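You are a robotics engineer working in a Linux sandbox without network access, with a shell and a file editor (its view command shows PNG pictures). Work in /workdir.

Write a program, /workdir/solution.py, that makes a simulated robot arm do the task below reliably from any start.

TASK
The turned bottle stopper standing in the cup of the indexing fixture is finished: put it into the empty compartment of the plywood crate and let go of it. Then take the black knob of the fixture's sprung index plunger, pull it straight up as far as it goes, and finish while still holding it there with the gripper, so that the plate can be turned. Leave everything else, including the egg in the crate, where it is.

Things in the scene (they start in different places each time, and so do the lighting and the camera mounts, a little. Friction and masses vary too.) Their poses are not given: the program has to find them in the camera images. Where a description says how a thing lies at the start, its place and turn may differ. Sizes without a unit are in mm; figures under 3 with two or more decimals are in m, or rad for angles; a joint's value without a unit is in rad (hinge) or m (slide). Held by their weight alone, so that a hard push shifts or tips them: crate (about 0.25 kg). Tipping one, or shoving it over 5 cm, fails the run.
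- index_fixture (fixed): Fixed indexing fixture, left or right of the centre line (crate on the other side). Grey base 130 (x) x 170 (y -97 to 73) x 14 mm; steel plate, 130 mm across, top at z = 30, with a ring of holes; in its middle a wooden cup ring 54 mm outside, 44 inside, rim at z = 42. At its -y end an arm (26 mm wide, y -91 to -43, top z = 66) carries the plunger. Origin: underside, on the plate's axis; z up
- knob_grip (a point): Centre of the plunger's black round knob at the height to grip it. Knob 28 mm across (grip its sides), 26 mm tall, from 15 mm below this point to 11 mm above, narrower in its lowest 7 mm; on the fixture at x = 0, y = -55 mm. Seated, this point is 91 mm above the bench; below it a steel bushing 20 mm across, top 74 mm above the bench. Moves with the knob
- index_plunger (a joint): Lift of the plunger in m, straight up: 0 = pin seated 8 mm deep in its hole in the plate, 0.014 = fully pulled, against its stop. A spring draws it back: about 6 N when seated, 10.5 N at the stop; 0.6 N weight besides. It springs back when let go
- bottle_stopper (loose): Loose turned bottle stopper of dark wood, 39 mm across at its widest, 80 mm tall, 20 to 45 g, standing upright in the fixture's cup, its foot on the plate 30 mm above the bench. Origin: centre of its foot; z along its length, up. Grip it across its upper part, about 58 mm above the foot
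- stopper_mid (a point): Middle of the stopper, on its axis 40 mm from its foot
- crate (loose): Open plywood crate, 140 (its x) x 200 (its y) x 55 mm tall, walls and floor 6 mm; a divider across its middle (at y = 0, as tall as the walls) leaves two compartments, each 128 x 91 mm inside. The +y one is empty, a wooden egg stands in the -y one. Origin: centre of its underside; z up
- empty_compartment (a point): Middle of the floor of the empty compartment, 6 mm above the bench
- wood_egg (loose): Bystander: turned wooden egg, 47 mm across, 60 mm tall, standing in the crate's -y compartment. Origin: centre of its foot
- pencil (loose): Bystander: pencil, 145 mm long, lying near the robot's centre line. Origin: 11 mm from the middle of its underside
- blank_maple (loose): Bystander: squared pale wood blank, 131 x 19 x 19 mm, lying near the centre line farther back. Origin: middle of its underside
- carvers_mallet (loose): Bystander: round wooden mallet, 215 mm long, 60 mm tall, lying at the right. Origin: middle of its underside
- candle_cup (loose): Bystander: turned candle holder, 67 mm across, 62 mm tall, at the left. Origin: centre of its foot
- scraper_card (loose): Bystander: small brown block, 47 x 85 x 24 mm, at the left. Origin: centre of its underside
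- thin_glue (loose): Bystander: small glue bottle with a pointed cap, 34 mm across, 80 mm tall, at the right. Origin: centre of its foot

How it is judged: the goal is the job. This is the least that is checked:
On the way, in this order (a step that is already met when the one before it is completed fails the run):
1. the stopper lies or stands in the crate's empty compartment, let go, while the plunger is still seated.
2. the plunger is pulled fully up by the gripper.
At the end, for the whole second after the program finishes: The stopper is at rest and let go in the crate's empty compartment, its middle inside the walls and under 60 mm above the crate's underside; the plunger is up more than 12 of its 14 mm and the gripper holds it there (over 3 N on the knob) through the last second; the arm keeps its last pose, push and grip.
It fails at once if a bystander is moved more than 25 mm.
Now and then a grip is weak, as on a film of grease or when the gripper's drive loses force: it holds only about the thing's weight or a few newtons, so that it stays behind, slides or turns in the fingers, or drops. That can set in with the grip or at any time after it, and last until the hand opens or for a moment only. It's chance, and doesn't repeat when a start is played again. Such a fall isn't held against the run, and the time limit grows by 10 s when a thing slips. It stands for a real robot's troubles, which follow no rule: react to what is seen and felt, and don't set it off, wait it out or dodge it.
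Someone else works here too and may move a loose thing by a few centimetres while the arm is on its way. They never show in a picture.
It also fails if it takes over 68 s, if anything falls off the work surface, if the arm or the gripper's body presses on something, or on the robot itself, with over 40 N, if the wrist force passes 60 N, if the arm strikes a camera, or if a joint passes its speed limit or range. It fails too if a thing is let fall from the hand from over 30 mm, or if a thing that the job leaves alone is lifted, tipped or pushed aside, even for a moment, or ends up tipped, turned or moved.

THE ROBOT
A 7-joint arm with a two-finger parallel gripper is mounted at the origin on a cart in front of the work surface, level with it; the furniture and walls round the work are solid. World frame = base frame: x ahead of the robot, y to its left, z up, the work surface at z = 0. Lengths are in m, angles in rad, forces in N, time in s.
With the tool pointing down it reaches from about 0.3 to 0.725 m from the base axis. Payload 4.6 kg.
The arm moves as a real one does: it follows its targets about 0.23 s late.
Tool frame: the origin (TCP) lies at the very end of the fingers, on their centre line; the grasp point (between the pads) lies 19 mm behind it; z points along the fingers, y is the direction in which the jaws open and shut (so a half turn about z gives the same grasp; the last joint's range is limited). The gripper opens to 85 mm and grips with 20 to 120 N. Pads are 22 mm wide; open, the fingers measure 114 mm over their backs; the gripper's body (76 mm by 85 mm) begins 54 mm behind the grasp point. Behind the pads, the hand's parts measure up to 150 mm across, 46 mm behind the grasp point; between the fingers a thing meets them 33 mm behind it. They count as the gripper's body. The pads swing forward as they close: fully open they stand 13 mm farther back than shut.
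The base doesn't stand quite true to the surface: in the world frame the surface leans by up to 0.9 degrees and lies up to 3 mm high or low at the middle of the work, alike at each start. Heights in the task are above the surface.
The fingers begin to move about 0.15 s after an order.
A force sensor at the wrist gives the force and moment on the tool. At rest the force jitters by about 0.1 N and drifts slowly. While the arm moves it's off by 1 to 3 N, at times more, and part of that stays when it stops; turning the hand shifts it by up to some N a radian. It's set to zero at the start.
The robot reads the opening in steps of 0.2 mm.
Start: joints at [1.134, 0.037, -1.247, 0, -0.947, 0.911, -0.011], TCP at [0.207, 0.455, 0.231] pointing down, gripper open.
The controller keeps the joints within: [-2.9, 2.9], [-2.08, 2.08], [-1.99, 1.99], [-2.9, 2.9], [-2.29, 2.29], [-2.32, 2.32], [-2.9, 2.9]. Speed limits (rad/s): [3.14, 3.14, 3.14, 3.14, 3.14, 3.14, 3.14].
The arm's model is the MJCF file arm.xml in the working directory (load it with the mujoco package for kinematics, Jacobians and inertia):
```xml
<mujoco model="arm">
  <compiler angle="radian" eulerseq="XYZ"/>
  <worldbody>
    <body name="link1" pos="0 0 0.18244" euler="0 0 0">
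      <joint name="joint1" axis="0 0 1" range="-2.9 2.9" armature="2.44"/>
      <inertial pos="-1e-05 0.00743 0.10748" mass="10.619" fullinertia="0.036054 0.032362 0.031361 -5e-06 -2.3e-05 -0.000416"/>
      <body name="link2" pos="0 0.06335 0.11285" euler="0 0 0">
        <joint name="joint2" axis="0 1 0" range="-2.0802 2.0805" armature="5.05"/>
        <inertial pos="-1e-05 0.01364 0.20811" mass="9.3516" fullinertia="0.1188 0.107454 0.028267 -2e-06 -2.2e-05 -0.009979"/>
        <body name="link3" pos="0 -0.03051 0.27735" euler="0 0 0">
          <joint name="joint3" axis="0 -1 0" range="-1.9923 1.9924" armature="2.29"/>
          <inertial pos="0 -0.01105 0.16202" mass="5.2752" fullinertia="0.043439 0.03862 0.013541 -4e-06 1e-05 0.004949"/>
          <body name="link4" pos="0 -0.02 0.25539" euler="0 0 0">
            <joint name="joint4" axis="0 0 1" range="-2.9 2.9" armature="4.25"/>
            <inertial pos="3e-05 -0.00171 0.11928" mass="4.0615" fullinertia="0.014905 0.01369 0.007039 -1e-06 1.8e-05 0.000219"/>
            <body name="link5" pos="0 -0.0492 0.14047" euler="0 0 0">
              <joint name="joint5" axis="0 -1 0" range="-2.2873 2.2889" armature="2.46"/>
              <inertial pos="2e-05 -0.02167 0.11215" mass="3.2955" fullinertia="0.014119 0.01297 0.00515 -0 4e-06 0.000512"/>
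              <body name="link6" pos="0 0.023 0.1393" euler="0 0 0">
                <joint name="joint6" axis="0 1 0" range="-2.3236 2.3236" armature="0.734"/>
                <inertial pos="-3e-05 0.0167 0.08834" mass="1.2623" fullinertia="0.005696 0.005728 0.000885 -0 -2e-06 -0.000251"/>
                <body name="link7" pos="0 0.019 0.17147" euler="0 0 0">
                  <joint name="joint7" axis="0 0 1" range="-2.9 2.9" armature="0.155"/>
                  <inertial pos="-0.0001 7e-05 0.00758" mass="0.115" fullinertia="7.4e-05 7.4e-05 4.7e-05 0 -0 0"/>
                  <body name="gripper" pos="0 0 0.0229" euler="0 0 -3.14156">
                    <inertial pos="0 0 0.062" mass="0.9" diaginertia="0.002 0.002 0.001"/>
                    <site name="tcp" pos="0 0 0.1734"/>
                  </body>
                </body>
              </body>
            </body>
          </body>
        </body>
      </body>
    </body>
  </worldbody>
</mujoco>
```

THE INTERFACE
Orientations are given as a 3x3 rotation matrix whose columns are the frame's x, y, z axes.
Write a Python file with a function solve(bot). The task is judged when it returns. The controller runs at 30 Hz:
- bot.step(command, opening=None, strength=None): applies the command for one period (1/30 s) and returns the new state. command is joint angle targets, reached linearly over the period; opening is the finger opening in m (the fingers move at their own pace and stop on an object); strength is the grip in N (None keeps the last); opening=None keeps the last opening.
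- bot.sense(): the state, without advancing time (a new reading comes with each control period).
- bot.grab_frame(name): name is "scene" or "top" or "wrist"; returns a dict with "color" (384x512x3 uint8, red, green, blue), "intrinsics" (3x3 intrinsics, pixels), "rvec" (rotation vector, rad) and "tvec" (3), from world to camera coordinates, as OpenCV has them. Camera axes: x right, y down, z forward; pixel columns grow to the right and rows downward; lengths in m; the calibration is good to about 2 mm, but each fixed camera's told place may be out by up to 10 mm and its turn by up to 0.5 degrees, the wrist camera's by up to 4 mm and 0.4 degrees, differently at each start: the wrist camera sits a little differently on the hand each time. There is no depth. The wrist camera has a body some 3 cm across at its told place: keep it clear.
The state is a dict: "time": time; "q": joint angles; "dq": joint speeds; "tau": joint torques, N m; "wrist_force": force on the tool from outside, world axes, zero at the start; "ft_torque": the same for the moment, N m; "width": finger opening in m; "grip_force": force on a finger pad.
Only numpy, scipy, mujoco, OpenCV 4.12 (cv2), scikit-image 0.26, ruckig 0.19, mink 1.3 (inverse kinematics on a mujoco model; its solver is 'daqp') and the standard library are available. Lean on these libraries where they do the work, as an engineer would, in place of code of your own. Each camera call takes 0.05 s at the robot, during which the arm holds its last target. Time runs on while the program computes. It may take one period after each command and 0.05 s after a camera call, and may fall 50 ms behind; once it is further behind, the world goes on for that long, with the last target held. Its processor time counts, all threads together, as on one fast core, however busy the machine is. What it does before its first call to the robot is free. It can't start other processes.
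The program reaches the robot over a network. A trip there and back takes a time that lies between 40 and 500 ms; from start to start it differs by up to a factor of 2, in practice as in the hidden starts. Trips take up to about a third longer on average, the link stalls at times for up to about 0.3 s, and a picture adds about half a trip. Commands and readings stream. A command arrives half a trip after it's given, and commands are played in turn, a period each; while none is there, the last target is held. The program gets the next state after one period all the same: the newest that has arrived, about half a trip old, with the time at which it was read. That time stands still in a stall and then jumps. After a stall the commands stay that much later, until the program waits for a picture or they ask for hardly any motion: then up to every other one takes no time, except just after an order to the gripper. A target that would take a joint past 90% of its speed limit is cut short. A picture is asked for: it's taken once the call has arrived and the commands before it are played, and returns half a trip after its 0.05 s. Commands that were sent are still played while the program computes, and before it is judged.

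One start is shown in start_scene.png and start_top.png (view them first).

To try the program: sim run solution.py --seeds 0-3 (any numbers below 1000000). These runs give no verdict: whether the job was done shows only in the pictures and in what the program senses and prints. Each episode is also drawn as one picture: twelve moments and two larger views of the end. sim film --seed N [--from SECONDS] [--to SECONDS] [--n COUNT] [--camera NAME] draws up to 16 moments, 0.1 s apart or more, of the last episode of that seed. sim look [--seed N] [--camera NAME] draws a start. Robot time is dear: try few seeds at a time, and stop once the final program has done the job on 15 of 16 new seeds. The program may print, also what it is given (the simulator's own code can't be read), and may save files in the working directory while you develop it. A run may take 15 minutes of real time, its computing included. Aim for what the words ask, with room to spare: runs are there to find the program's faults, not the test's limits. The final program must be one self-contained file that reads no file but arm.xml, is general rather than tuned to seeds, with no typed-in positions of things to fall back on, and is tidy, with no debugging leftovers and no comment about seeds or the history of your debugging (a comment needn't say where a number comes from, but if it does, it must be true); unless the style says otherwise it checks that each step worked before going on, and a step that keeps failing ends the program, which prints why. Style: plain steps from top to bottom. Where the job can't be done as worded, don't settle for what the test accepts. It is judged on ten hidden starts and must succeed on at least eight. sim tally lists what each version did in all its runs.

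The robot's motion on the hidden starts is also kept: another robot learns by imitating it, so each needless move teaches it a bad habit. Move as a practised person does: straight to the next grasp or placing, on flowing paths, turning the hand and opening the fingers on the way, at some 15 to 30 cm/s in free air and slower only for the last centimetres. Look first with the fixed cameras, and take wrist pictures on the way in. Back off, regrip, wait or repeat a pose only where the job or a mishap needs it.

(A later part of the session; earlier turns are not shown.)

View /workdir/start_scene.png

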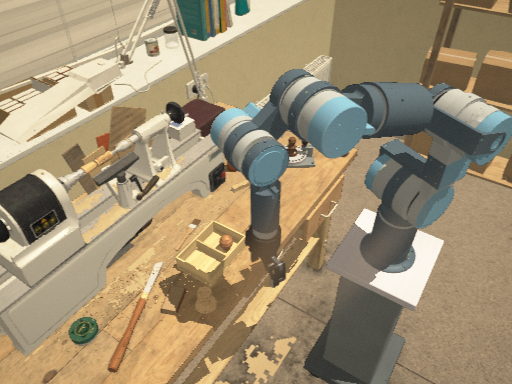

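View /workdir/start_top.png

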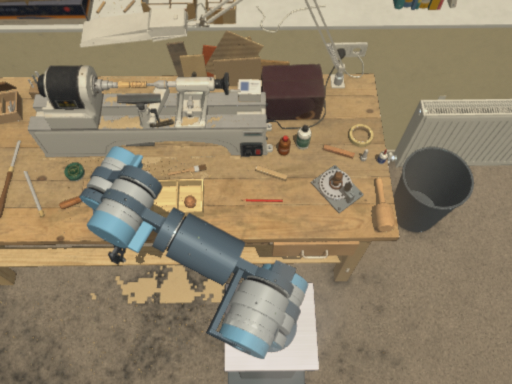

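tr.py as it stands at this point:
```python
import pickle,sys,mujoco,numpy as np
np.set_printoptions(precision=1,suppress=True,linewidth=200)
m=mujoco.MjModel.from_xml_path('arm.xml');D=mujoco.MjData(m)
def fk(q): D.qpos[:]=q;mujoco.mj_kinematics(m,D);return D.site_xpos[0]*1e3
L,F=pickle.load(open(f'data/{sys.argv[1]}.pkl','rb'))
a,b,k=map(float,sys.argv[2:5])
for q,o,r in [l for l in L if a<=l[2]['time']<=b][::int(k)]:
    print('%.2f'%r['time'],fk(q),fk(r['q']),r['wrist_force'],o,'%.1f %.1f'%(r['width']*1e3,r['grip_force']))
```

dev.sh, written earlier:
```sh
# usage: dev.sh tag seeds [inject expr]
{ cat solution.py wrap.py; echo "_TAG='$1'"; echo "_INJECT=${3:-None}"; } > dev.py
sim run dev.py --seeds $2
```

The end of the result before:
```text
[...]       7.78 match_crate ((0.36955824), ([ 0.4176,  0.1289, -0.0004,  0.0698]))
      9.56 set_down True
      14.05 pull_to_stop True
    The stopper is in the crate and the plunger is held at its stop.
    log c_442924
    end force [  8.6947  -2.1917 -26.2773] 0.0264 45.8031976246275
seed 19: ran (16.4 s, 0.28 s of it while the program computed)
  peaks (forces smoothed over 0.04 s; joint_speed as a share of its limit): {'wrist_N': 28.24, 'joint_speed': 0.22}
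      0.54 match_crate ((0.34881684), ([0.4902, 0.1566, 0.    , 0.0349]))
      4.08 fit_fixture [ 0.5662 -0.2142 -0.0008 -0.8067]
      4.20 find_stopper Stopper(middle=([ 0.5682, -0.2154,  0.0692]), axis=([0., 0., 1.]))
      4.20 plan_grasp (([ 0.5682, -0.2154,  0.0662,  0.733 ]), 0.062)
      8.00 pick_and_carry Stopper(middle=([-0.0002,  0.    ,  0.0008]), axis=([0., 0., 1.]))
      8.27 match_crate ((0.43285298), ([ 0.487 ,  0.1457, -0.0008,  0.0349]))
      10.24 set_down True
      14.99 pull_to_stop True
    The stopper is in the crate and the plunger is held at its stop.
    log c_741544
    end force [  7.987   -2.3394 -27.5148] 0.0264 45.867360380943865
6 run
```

```bash
cd /workdir; python tr.py c_624908 3.4 6.2 3; echo; python tr.py c_407851 13.5 17 3; ls -t pics | head -6
```

```bash
cd /workdir; sim film --seed 15 --from 3 --to 11.5 --n 16 --camera wrist
```

```text
3.42 [494.  224.2  66.7] [494.  224.6  93.4] [-0.   0.3 -0.2] 0.062 62.0 0.0
3.52 [494.  224.2  67. ] [493.9 224.3  80.9] [-0.4 -0.3 -0.4] 0.0 62.0 0.0
3.62 [494.  224.2  67.6] [493.8 224.3  73.6] [-0.7  0.8 -0.2] 0.0 62.0 0.0
3.72 [494.  224.2  68.2] [494.  224.3  70.2] [-1.   0.7  0. ] 0.0 56.1 0.0
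3.82 [494.  224.2  68.2] [494.1 224.3  68.8] [-0.6  0.4  0.1] 0.0 41.4 0.0
3.92 [494.  224.2  68.2] [494.3 224.4  68.7] [-2.9 -0.2 14.9] 0.0 36.1 19.0
4.02 [494.  224.2  68.5] [494.3 224.4  68.7] [-1.5 -0.   4.7] 0.0 36.0 20.7
4.12 [494.  224.2  72.8] [494.3 224.4  68.6] [-0.4  0.2  1.4] 0.0 37.0 3.9
4.22 [494.  224.2  81.5] [494.2 224.4  68.5] [-0.5  0.1  0.6] 0.0 37.3 1.6
4.32 [494.  224.2  87.8] [494.1 224.3  69.1] [-0.3 -0.1 -0.5] 0.0 37.3 1.1
4.41 [494.  224.2  88.5] [493.8 224.1  73.3] [-0.1 -0.5  0.5] 0.062 36.8 0.7
4.52 [494.  224.2  86.2] [494.  224.3  80. ] [-0.9 -0.2  0.4] 0.062 35.6 1.4
4.61 [494.  224.2  78.6] [494.2 224.3  84.1] [-0.4  0.3  0.5] 0.062 35.1 1.5
4.72 [494.  224.2  70.3] [494.2 224.3  85.6] [-0.4  0.2  0. ] 0.062 45.7 0.0
4.82 [494.  224.2  66.8] [493.9 224.2  84.1] [-0.4  0.1  0.5] 0.062 60.4 0.0
4.92 [494.  224.2  66.7] [494.  224.2  78.5] [ 0.4 -0.   0.2] 0.0 62.0 0.0
5.02 [494.  224.2  67.2] [493.8 224.1  72.9] [0.4 0.1 0.7] 0.0 62.0 0.0
5.12 [494.  224.2  67.8] [493.8 224.1  69.7] [-0.2 -0.4  0.5] 0.0 62.0 0.0
5.20 [494.  224.2  68.2] [493.9 224.1  68.5] [ 0.1 -0.1  0.3] 0.0 53.8 0.0
5.32 [494.  224.2  68.2] [494.  224.2  68. ] [-0.4 -0.9 13.1] 0.0 36.5 14.7
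5.42 [494.  224.2  68.2] [494.1 224.2  68.1] [-2.2 -0.5 13.5] 0.0 36.1 19.1
5.52 [494.  224.2  70.5] [494.1 224.2  68.1] [-2.5 -0.7 13.5] 0.0 36.1 19.1
5.61 [494.  224.2  80.3] [494.1 224.2  68.1] [-2.3 -0.7 13.1] 0.0 36.1 19.1
5.71 [494.  224.2  98.9] [494.2 224.3  68.4] [-0.2 -0.4  0.1] 0.0 36.1 20.0
5.81 [494.  224.2 123. ] [493.9 224.1  72. ] [-0.9 -0.4 -0.9] 0.0 36.1 20.0
5.92 [494.  223.7 146.8] [493.8 224.1  83.5] [-0.6 -0.4 -1.3] 0.0 36.1 20.0
6.02 [494.1 218.6 164.2] [494.3 224.3 100.7] [-0.8  1.3 -1.2] 0.0 36.1 20.0
6.12 [494.5 204.8 172.2] [494.8 224.3 121.4] [-0.8  0.4  0.2] 0.0 36.1 20.0

13.52 [ 435.1 -272.1   73.5] [ 435.1 -271.    88.2] [ 0.6 -0.4 -1. ] 0.0 57.8 0.0
13.62 [ 435.1 -272.1   74.1] [ 435.1 -271.5   80.4] [-0.1 -0.2 -0.3] 0.0 57.8 0.0
13.71 [ 435.1 -272.1   74.4] [ 435.1 -271.8   76.9] [ 0.1 -0.3 -0.1] 0.0 52.0 0.0
13.82 [ 435.1 -272.1   74.4] [ 435.2 -272.    75.3] [-0.1  0.1 -0.3] 0.0 35.8 0.0
13.92 [ 435.1 -272.1   74.4] [ 436.1 -272.5   75.3] [-0.6  6.7 16.5] 0.0 26.6 47.0
14.02 [ 435.1 -272.1   74.7] [ 436.1 -272.5   75.3] [ 0.4  5.9 16.6] 0.0 26.6 47.0
14.12 [ 435.4 -272.2   78.7] [ 436.1 -272.5   75.3] [ 0.3  5.9 16.4] 0.0 26.6 47.0
14.22 [ 435.8 -272.4   85.7] [ 436.1 -272.5   75.3] [ 0.   5.8 16.6] 0.0 26.6 47.0
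14.32 [ 436.1 -272.5   89.9] [ 436.  -272.4   75.5] [ 4.2  3.2 -5. ] 0.0 26.6 44.9
14.42 [ 436.1 -272.5   90.3] [ 436.  -272.4   77.6] [ 6.   2.9 -7.9] 0.0 26.6 44.7
14.52 [ 436.1 -272.5   90.5] [ 436.1 -272.4   81.8] [ 5.1  3.8 -8.7] 0.0 26.6 44.7
14.62 [ 436.1 -272.5   90.7] [ 436.1 -272.4   85.1] [ 4.9  3.3 -9.7] 0.0 26.6 44.8
14.72 [ 436.1 -272.5   90.9] [ 436.1 -272.4   87. ] [  4.7   4.1 -10.7] 0.0 26.6 44.8
14.82 [ 436.1 -272.5   91.1] [ 436.1 -272.4   87.8] [  5.2   4.2 -10.9] 0.0 26.6 44.9
14.92 [ 436.1 -272.5   91.3] [ 436.1 -272.4   88.4] [  5.1   3.6 -10.8] 0.0 26.6 44.9
15.02 [ 436.1 -272.5   91.5] [ 436.1 -272.4   88.8] [  5.3   4.  -11.1] 0.0 26.6 44.9
15.12 [ 436.1 -272.5   91.7] [ 436.1 -272.4   89. ] [  5.2   3.9 -11.2] 0.0 26.6 44.9
15.22 [ 436.1 -272.5   91.9] [ 436.1 -272.4   89.3] [  5.3   4.1 -11. ] 0.0 26.6 44.9
15.32 [ 436.1 -272.5   92.1] [ 436.1 -272.4   89.5] [  5.6   3.9 -11.3] 0.0 26.6 44.9
15.42 [ 436.1 -272.5   92.3] [ 436.1 -272.4   89.5] [  6.2   3.4 -15.4] 0.0 26.4 45.1
15.52 [ 436.1 -272.5   91.7] [ 436.1 -272.4   89.6] [  7.5   2.7 -18.5] 0.0 26.4 45.3
15.62 [ 436.1 -272.5   91.7] [ 436.1 -272.4   89.6] [  7.7   2.4 -19.7] 0.0 26.4 45.4
15.72 [ 436.1 -272.5   91.7] [ 436.1 -272.4   89.6] [  7.6   2.4 -19.9] 0.0 26.4 45.4
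film_44_19.png
film_44_18.png
film_44_17.png
film_44_16.png
film_44_15.png
film_44_14.png
```

```text
picture: /workdir/pics/part_0_15.png
```

View /workdir/pics/part_0_15.png

View /workdir/pics/film_44_14.png

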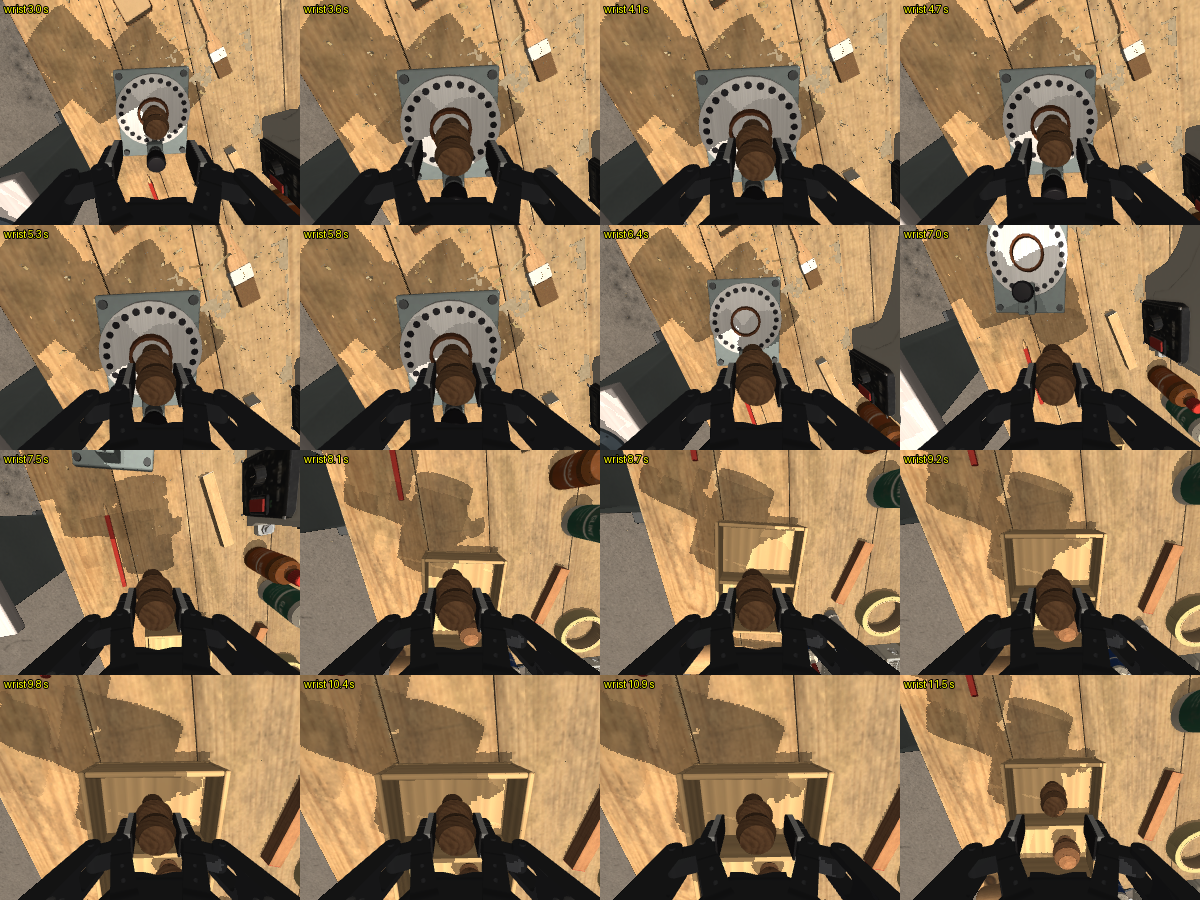

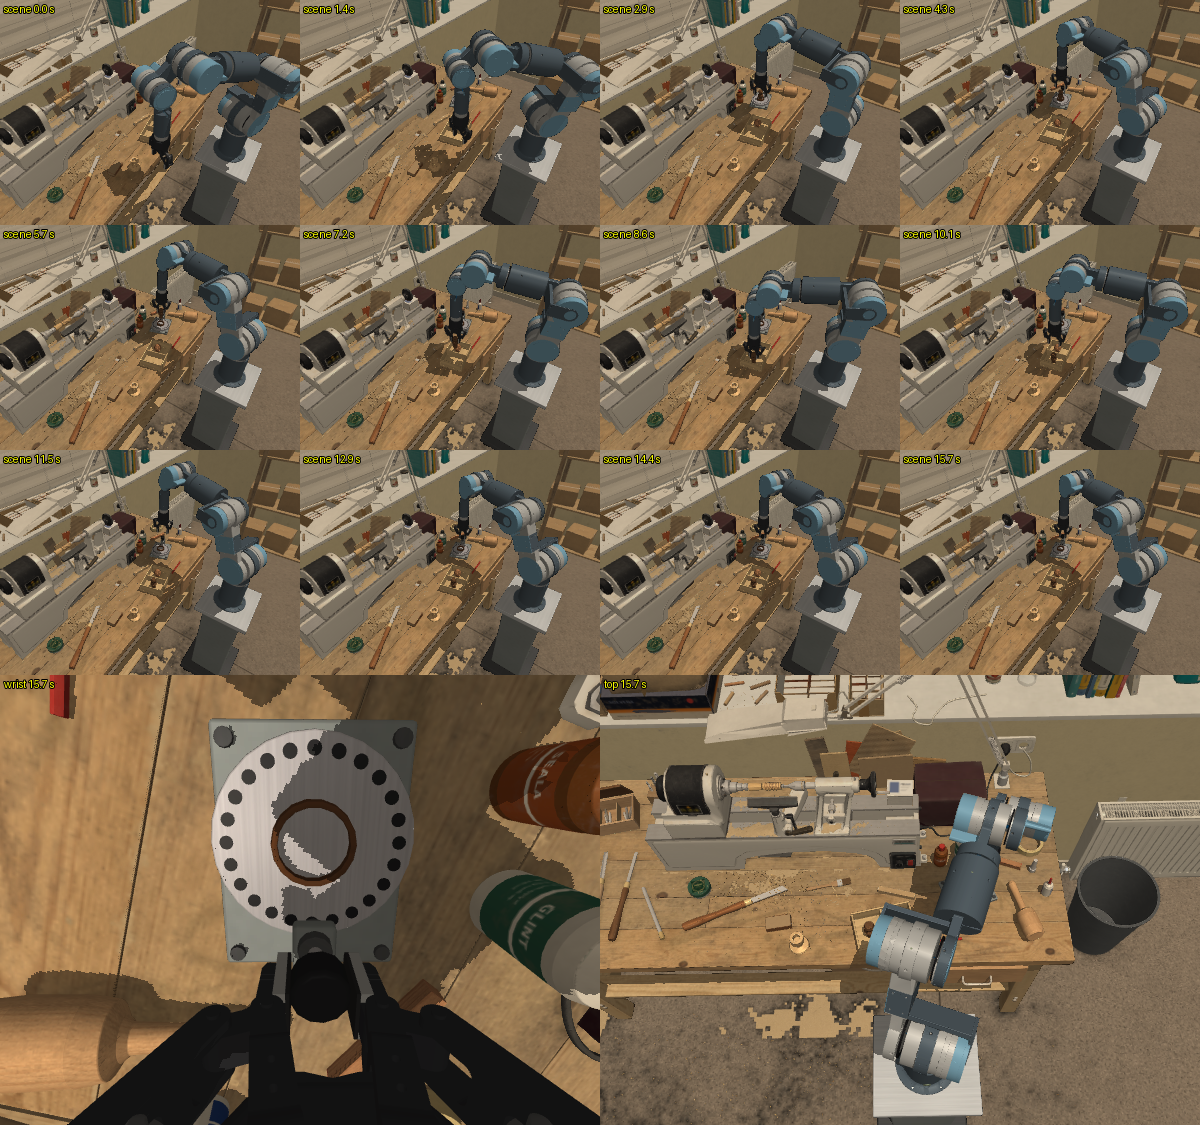

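```bash
cd /workdir; cat >> wrap.py <<'E'
def drop(s,o):
    if not hasattr(s,'k'): s.k=26+int(s.F[1][1]['color'].sum())%50; s.done=0; s.kn=0; print('drop at',s.k)
    if o==0 and s.done<4 and (s.done or (s.n>s.k and s.L[-1][2]['width']>.03)): s.done+=1; return .05
    if o==0 and s.done and .025<s.L[-1][2]['width']<.028 and s.L[-1][2]['wrist_force'][2]<-8 and not s.kn: s.kn=1
    if 0<s.kn<4: s.kn+=1; return .032
    return o
E
bash dev.sh e 20-25 drop | grep -v -e drawn -e printed -e 'end force' -e fit_fix
```

```text
seed 20: ran (30.05 s, 0.7 s of it while the program computed)
  peaks (forces smoothed over 0.04 s; joint_speed as a share of its limit): {'wrist_N': 19.95, 'joint_speed': 0.58}
      0.33 match_crate ((0.30894506), ([0.4747, 0.2444, 0.    , 0.4538]))
    drop at 47
      4.27 find_stopper Stopper(middle=([ 0.5445, -0.3158,  0.0698]), axis=([0., 0., 1.]))
      4.27 plan_grasp (([ 0.5445, -0.3158,  0.0668,  1.5708]), 0.062)
      7.59 pick_and_carry None
    The stopper slipped out of the hand.
      7.78 match_crate ((0.030537795), ([ 0.5242,  0.2092, -0.0002,  0.8029]))
      7.92 find_stopper Stopper(middle=([ 0.475, -0.131,  0.02 ]), axis=([-0.5395,  0.8337, -0.1175]))
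      8.99 match_crate ((0.009926954), ([ 0.4737,  0.171 , -0.0002,  0.6981]))
      9.13 find_stopper Stopper(middle=([ 0.4691, -0.1188,  0.0192]), axis=([-0.6045,  0.792 , -0.0857]))
      9.73 match_crate ((0.026281858), ([ 0.478 ,  0.1787, -0.0002,  0.8029]))
      9.87 find_stopper Stopper(middle=([ 0.469 , -0.1192,  0.019 ]), axis=([-0.6043,  0.7933, -0.0742]))
      9.87 plan_grasp (([ 0.4642, -0.1129,  0.0088,  2.2217]), 0.056)
      16.37 pick_and_carry Stopper(middle=([-0.0079,  0.    ,  0.0098]), axis=([ 0.9972,  0.    , -0.0742]))
      16.62 match_crate ((0.5276033), ([ 0.4587,  0.244 , -0.0002,  0.4887]))
      20.07 set_down True
      25.32 pull_to_stop False
    The knob slipped.
      28.68 pull_to_stop True
    The stopper is in the crate and the plunger is held at its stop.
    log e_563947
seed 21: stopped at 9.97 s: the force at the wrist passed 60 N (9.97 s, 0.83 s of it while the program computed)
  peaks (forces smoothed over 0.04 s; joint_speed as a share of its limit): {'wrist_N': 75.29, 'joint_speed': 0.39}
      0.45 match_crate ((0.37960356), ([ 0.4569, -0.1185,  0.    , -0.384 ]))
    drop at 68
      2.90 find_stopper Stopper(middle=([0.5443, 0.1665, 0.0695]), axis=([0., 0., 1.]))
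      2.90 plan_grasp (([0.5443, 0.1665, 0.0665, 0.5236]), 0.062)
      6.22 pick_and_carry Stopper(middle=([-0.0004,  0.    ,  0.0009]), axis=([0., 0., 1.]))
      6.53 match_crate ((0.32334593), ([ 0.4417, -0.1379, -0.0005, -0.4189]))
      6.83 set_down False
    The stopper slipped out of the hand.
      7.08 match_crate ((0.23754613), ([ 0.4383, -0.1381, -0.0005, -0.4189]))
      7.22 find_stopper Stopper(middle=([ 0.467 , -0.0707,  0.0455]), axis=([0., 0., 1.]))
      7.39 match_crate ((0.3769142), ([ 0.4417, -0.1379, -0.0005, -0.4189]))
      7.55 find_stopper Stopper(middle=([ 0.44  , -0.0703,  0.0441]), axis=([0.0409, 0.644 , 0.7639]))
      7.77 match_crate ((0.45931002), ([ 0.4417, -0.1379, -0.0005, -0.384 ]))
      7.90 find_stopper Stopper(middle=([ 0.4221, -0.0731,  0.0246]), axis=([ 0.2526,  0.9652, -0.0677]))
      8.10 match_crate ((0.45291296), ([ 0.4417, -0.1379, -0.0005, -0.384 ]))
      8.23 find_stopper Stopper(middle=([ 0.4232, -0.0736,  0.0247]), axis=([ 0.2211,  0.9724, -0.0748]))
    log e_010247
seed 22: ran (31.58 s, 0.55 s of it while the program computed)
  peaks (forces smoothed over 0.04 s; joint_speed as a share of its limit): {'wrist_N': 20.34, 'joint_speed': 0.46}
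      0.41 match_crate ((0.4604329), ([0.5063, 0.1811, 0.    , 0.3142]))
    drop at 41
      4.10 find_stopper Stopper(middle=([ 0.5248, -0.2847,  0.0696]), axis=([0., 0., 1.]))
      4.10 plan_grasp (([ 0.5248, -0.2847,  0.0666,  1.9373]), 0.062)
      7.41 pick_and_carry None
    The stopper slipped out of the hand.
      7.74 match_crate ((0.1442416), ([ 0.5131,  0.1895, -0.0004,  0.3142]))
      7.88 find_stopper Stopper(middle=([ 0.4905, -0.0682,  0.0193]), axis=([-0.2867, -0.9575,  0.0328]))
      9.00 match_crate ((0.053404696), ([ 0.4936,  0.1295, -0.0004,  0.    ]))
      9.14 find_stopper Stopper(middle=([ 0.4885, -0.0683,  0.0192]), axis=([-0.2634, -0.9646,  0.0137]))
      9.14 plan_grasp (([ 0.4864, -0.076 ,  0.0087,  1.3043]), 0.056)
      15.53 pick_and_carry Stopper(middle=([0.008 , 0.    , 0.0102]), axis=([-0.9999,  0.    ,  0.0137]))
      15.82 match_crate ((0.64688575), ([ 0.5112,  0.1876, -0.0004,  0.3491]))
      22.26 set_down True
      26.85 pull_to_stop False
    The knob slipped.
      30.18 pull_to_stop True
    The stopper is in the crate and the plunger is held at its stop.
    log e_465628
seed 23: ran (16.91 s, 0.6 s of it while the program computed)
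  peaks (forces smoothed over 0.04 s; joint_speed as a share of its limit): {'wrist_N': 13.74, 'joint_speed': 0.25}
      0.33 match_crate ((0.43404812), ([ 0.5015, -0.293 ,  0.    , -0.3142]))
    drop at 32
      2.67 find_stopper Stopper(middle=([0.5264, 0.1729, 0.0699]), axis=([0., 0., 1.]))
      2.67 plan_grasp (([0.5264, 0.1729, 0.0669, 0.7854]), 0.062)
      5.49 pick_and_carry None
    The stopper slipped out of the hand.
      5.67 match_crate ((0.092568666), ([ 0.5187, -0.2387, -0.0001, -0.2793]))
      5.73 find_stopper None
      7.80 match_crate ((0.0), ([ 0.4173, -0.3034, -0.0001, -0.6632]))
      7.80 find_stopper None
      8.91 match_crate ((0.0), ([ 0.4173, -0.3034, -0.0001, -0.6632]))
      9.11 find_stopper None
      11.53 match_crate ((0.3020902), ([ 0.5141, -0.2545, -0.0001, -0.2793]))
      11.58 find_stopper None
      13.21 match_crate ((0.027290454), ([ 0.4605, -0.1981, -0.0001,  0.0698]))
      13.26 find_stopper None
      15.53 match_crate ((0.66683495), ([ 0.5073, -0.2838, -0.0001, -0.2793]))
      15.57 find_stopper None
    Gave up: the dropped stopper cannot be found.
    log e_105485
seed 24: ran (32.62 s, 1.56 s of it while the program computed)
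  peaks (forces smoothed over 0.04 s; joint_speed as a share of its limit): {'wrist_N': 18.19, 'joint_speed': 0.33}
      0.39 match_crate ((0.5295449), ([ 0.4624,  0.1511,  0.    , -0.384 ]))
    drop at 56
      3.37 find_stopper Stopper(middle=([ 0.4105, -0.1312,  0.0708]), axis=([0., 0., 1.]))
      3.37 plan_grasp (([ 0.4105, -0.1312,  0.0678,  1.309 ]), 0.062)
      8.37 pick_and_carry None
    The stopper slipped out of the hand.
      8.57 match_crate ((0.4380898), ([ 0.4822,  0.1439,  0.0008, -0.4189]))
      8.57 find_stopper None
      10.62 match_crate ((0.0682647), ([ 0.4651,  0.0895,  0.0008, -0.2793]))
      10.68 find_stopper None
      12.41 match_crate ((0.7103989), ([ 0.4798,  0.1384,  0.0008, -0.4189]))
      12.46 find_stopper None
      13.62 match_crate ((0.4661731), ([ 0.4798,  0.1384,  0.0008, -0.4189]))
      13.77 find_stopper Stopper(middle=([ 0.4814, -0.136 ,  0.0522]), axis=([-0.0791,  0.6938,  0.7158]))
      15.00 match_crate ((0.053147417), ([ 0.4602,  0.1081,  0.0008, -0.2793]))
      15.00 find_stopper None
      15.20 match_crate ((0.046559412), ([ 0.4657,  0.1003,  0.0008, -0.2793]))
      15.20 find_stopper None
      16.38 match_crate ((0.06908864), ([ 0.4231,  0.1048,  0.0008, -0.3142]))
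      16.50 find_stopper None
      17.63 match_crate ((0.39775956), ([ 0.4792,  0.137 ,  0.0008, -0.4189]))
      17.75 find_stopper Stopper(middle=([ 0.4799, -0.1371,  0.0553]), axis=([-0.1702,  0.5103,  0.843 ]))
      18.98 match_crate ((0.061208922), ([ 0.4581,  0.1072,  0.0008, -0.2793]))
      18.98 find_stopper None
      19.23 match_crate ((0.045309097), ([ 0.4571,  0.0981,  0.0008, -0.2793]))
      19.23 find_stopper None
      20.39 match_crate ((0.071964584), ([ 0.4572,  0.0937,  0.0008, -0.3142]))
      20.52 find_stopper None
      21.83 match_crate ((0.4071048), ([ 0.4806,  0.1364,  0.0008, -0.4189]))
      21.96 find_stopper Stopper(middle=([ 0.4807, -0.1372,  0.0539]), axis=([-0.1115,  0.613 ,  0.7821]))
      23.19 match_crate ((0.05630596), ([ 0.4595,  0.1066,  0.0008, -0.2793]))
      23.19 find_stopper None
      23.38 match_crate ((0.049680356), ([ 0.498 ,  0.0882,  0.0008, -0.3142]))
      23.38 find_stopper None
      24.54 match_crate ((0.06959513), ([ 0.44  ,  0.0991,  0.0008, -0.3142]))
      24.68 find_stopper None
      25.82 match_crate ((0.3942202), ([ 0.4806,  0.1364,  0.0008, -0.4189]))
      25.93 find_stopper Stopper(middle=([ 0.4804, -0.137 ,  0.0558]), axis=([-0.1797,  0.4628,  0.868 ]))
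      27.16 match_crate ((0.06313593), ([ 0.4577,  0.1055,  0.0008, -0.2793]))
      27.16 find_stopper None
      27.36 match_crate ((0.049634382), ([ 0.4529,  0.1   ,  0.0008, -0.2443]))
      27.36 find_stopper None
      28.51 match_crate ((0.07275209), ([ 0.4572,  0.0935,  0.0008, -0.3142]))
      28.62 find_stopper None
      29.86 match_crate ((0.39737803), ([ 0.4792,  0.137 ,  0.0008, -0.4189]))
      29.98 find_stopper Stopper(middle=([ 0.4805, -0.138 ,  0.0542]), axis=([-0.1211,  0.5971,  0.793 ]))
      31.23 match_crate ((0.05663923), ([ 0.4559,  0.1057,  0.0008, -0.2443]))
      31.23 find_stopper None
    Gave up: the stopper keeps getting lost.
    log e_941495
seed 25: ran (15.2 s, 0.53 s of it while the program computed)
  peaks (forces smoothed over 0.04 s; joint_speed as a share of its limit): {'wrist_N': 20.59, 'joint_speed': 0.29}
      0.42 match_crate ((0.5072297), ([ 0.4151, -0.1529,  0.    ,  0.3142]))
    drop at 71
      2.48 find_stopper Stopper(middle=([0.4876, 0.2321, 0.0693]), axis=([0., 0., 1.]))
      2.48 plan_grasp (([0.4876, 0.2321, 0.0663, 1.5184]), 0.062)
      6.12 pick_and_carry Stopper(middle=([-0.0002,  0.    ,  0.0011]), axis=([0., 0., 1.]))
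      6.36 match_crate ((0.42912313), ([ 0.4303, -0.1536, -0.0007,  0.2793]))
      6.67 set_down False
    The stopper slipped out of the hand.
      6.89 match_crate ((0.4492847), ([ 0.4317, -0.1532, -0.0007,  0.2793]))
      7.03 find_stopper Stopper(middle=([ 0.3979, -0.1323,  0.0244]), axis=([-0.7935, -0.6051, -0.064 ]))
      7.20 match_crate ((0.48692894), ([ 0.4317, -0.1532, -0.0007,  0.2793]))
      7.22 find_stopper Stopper(middle=([ 0.398 , -0.1322,  0.0244]), axis=([-0.7944, -0.6032, -0.072 ]))
      10.70 pull_to_stop False
    The knob slipped.
      13.79 pull_to_stop True
    The stopper is in the crate and the plunger is held at its stop.
    log e_063431
6 run
```

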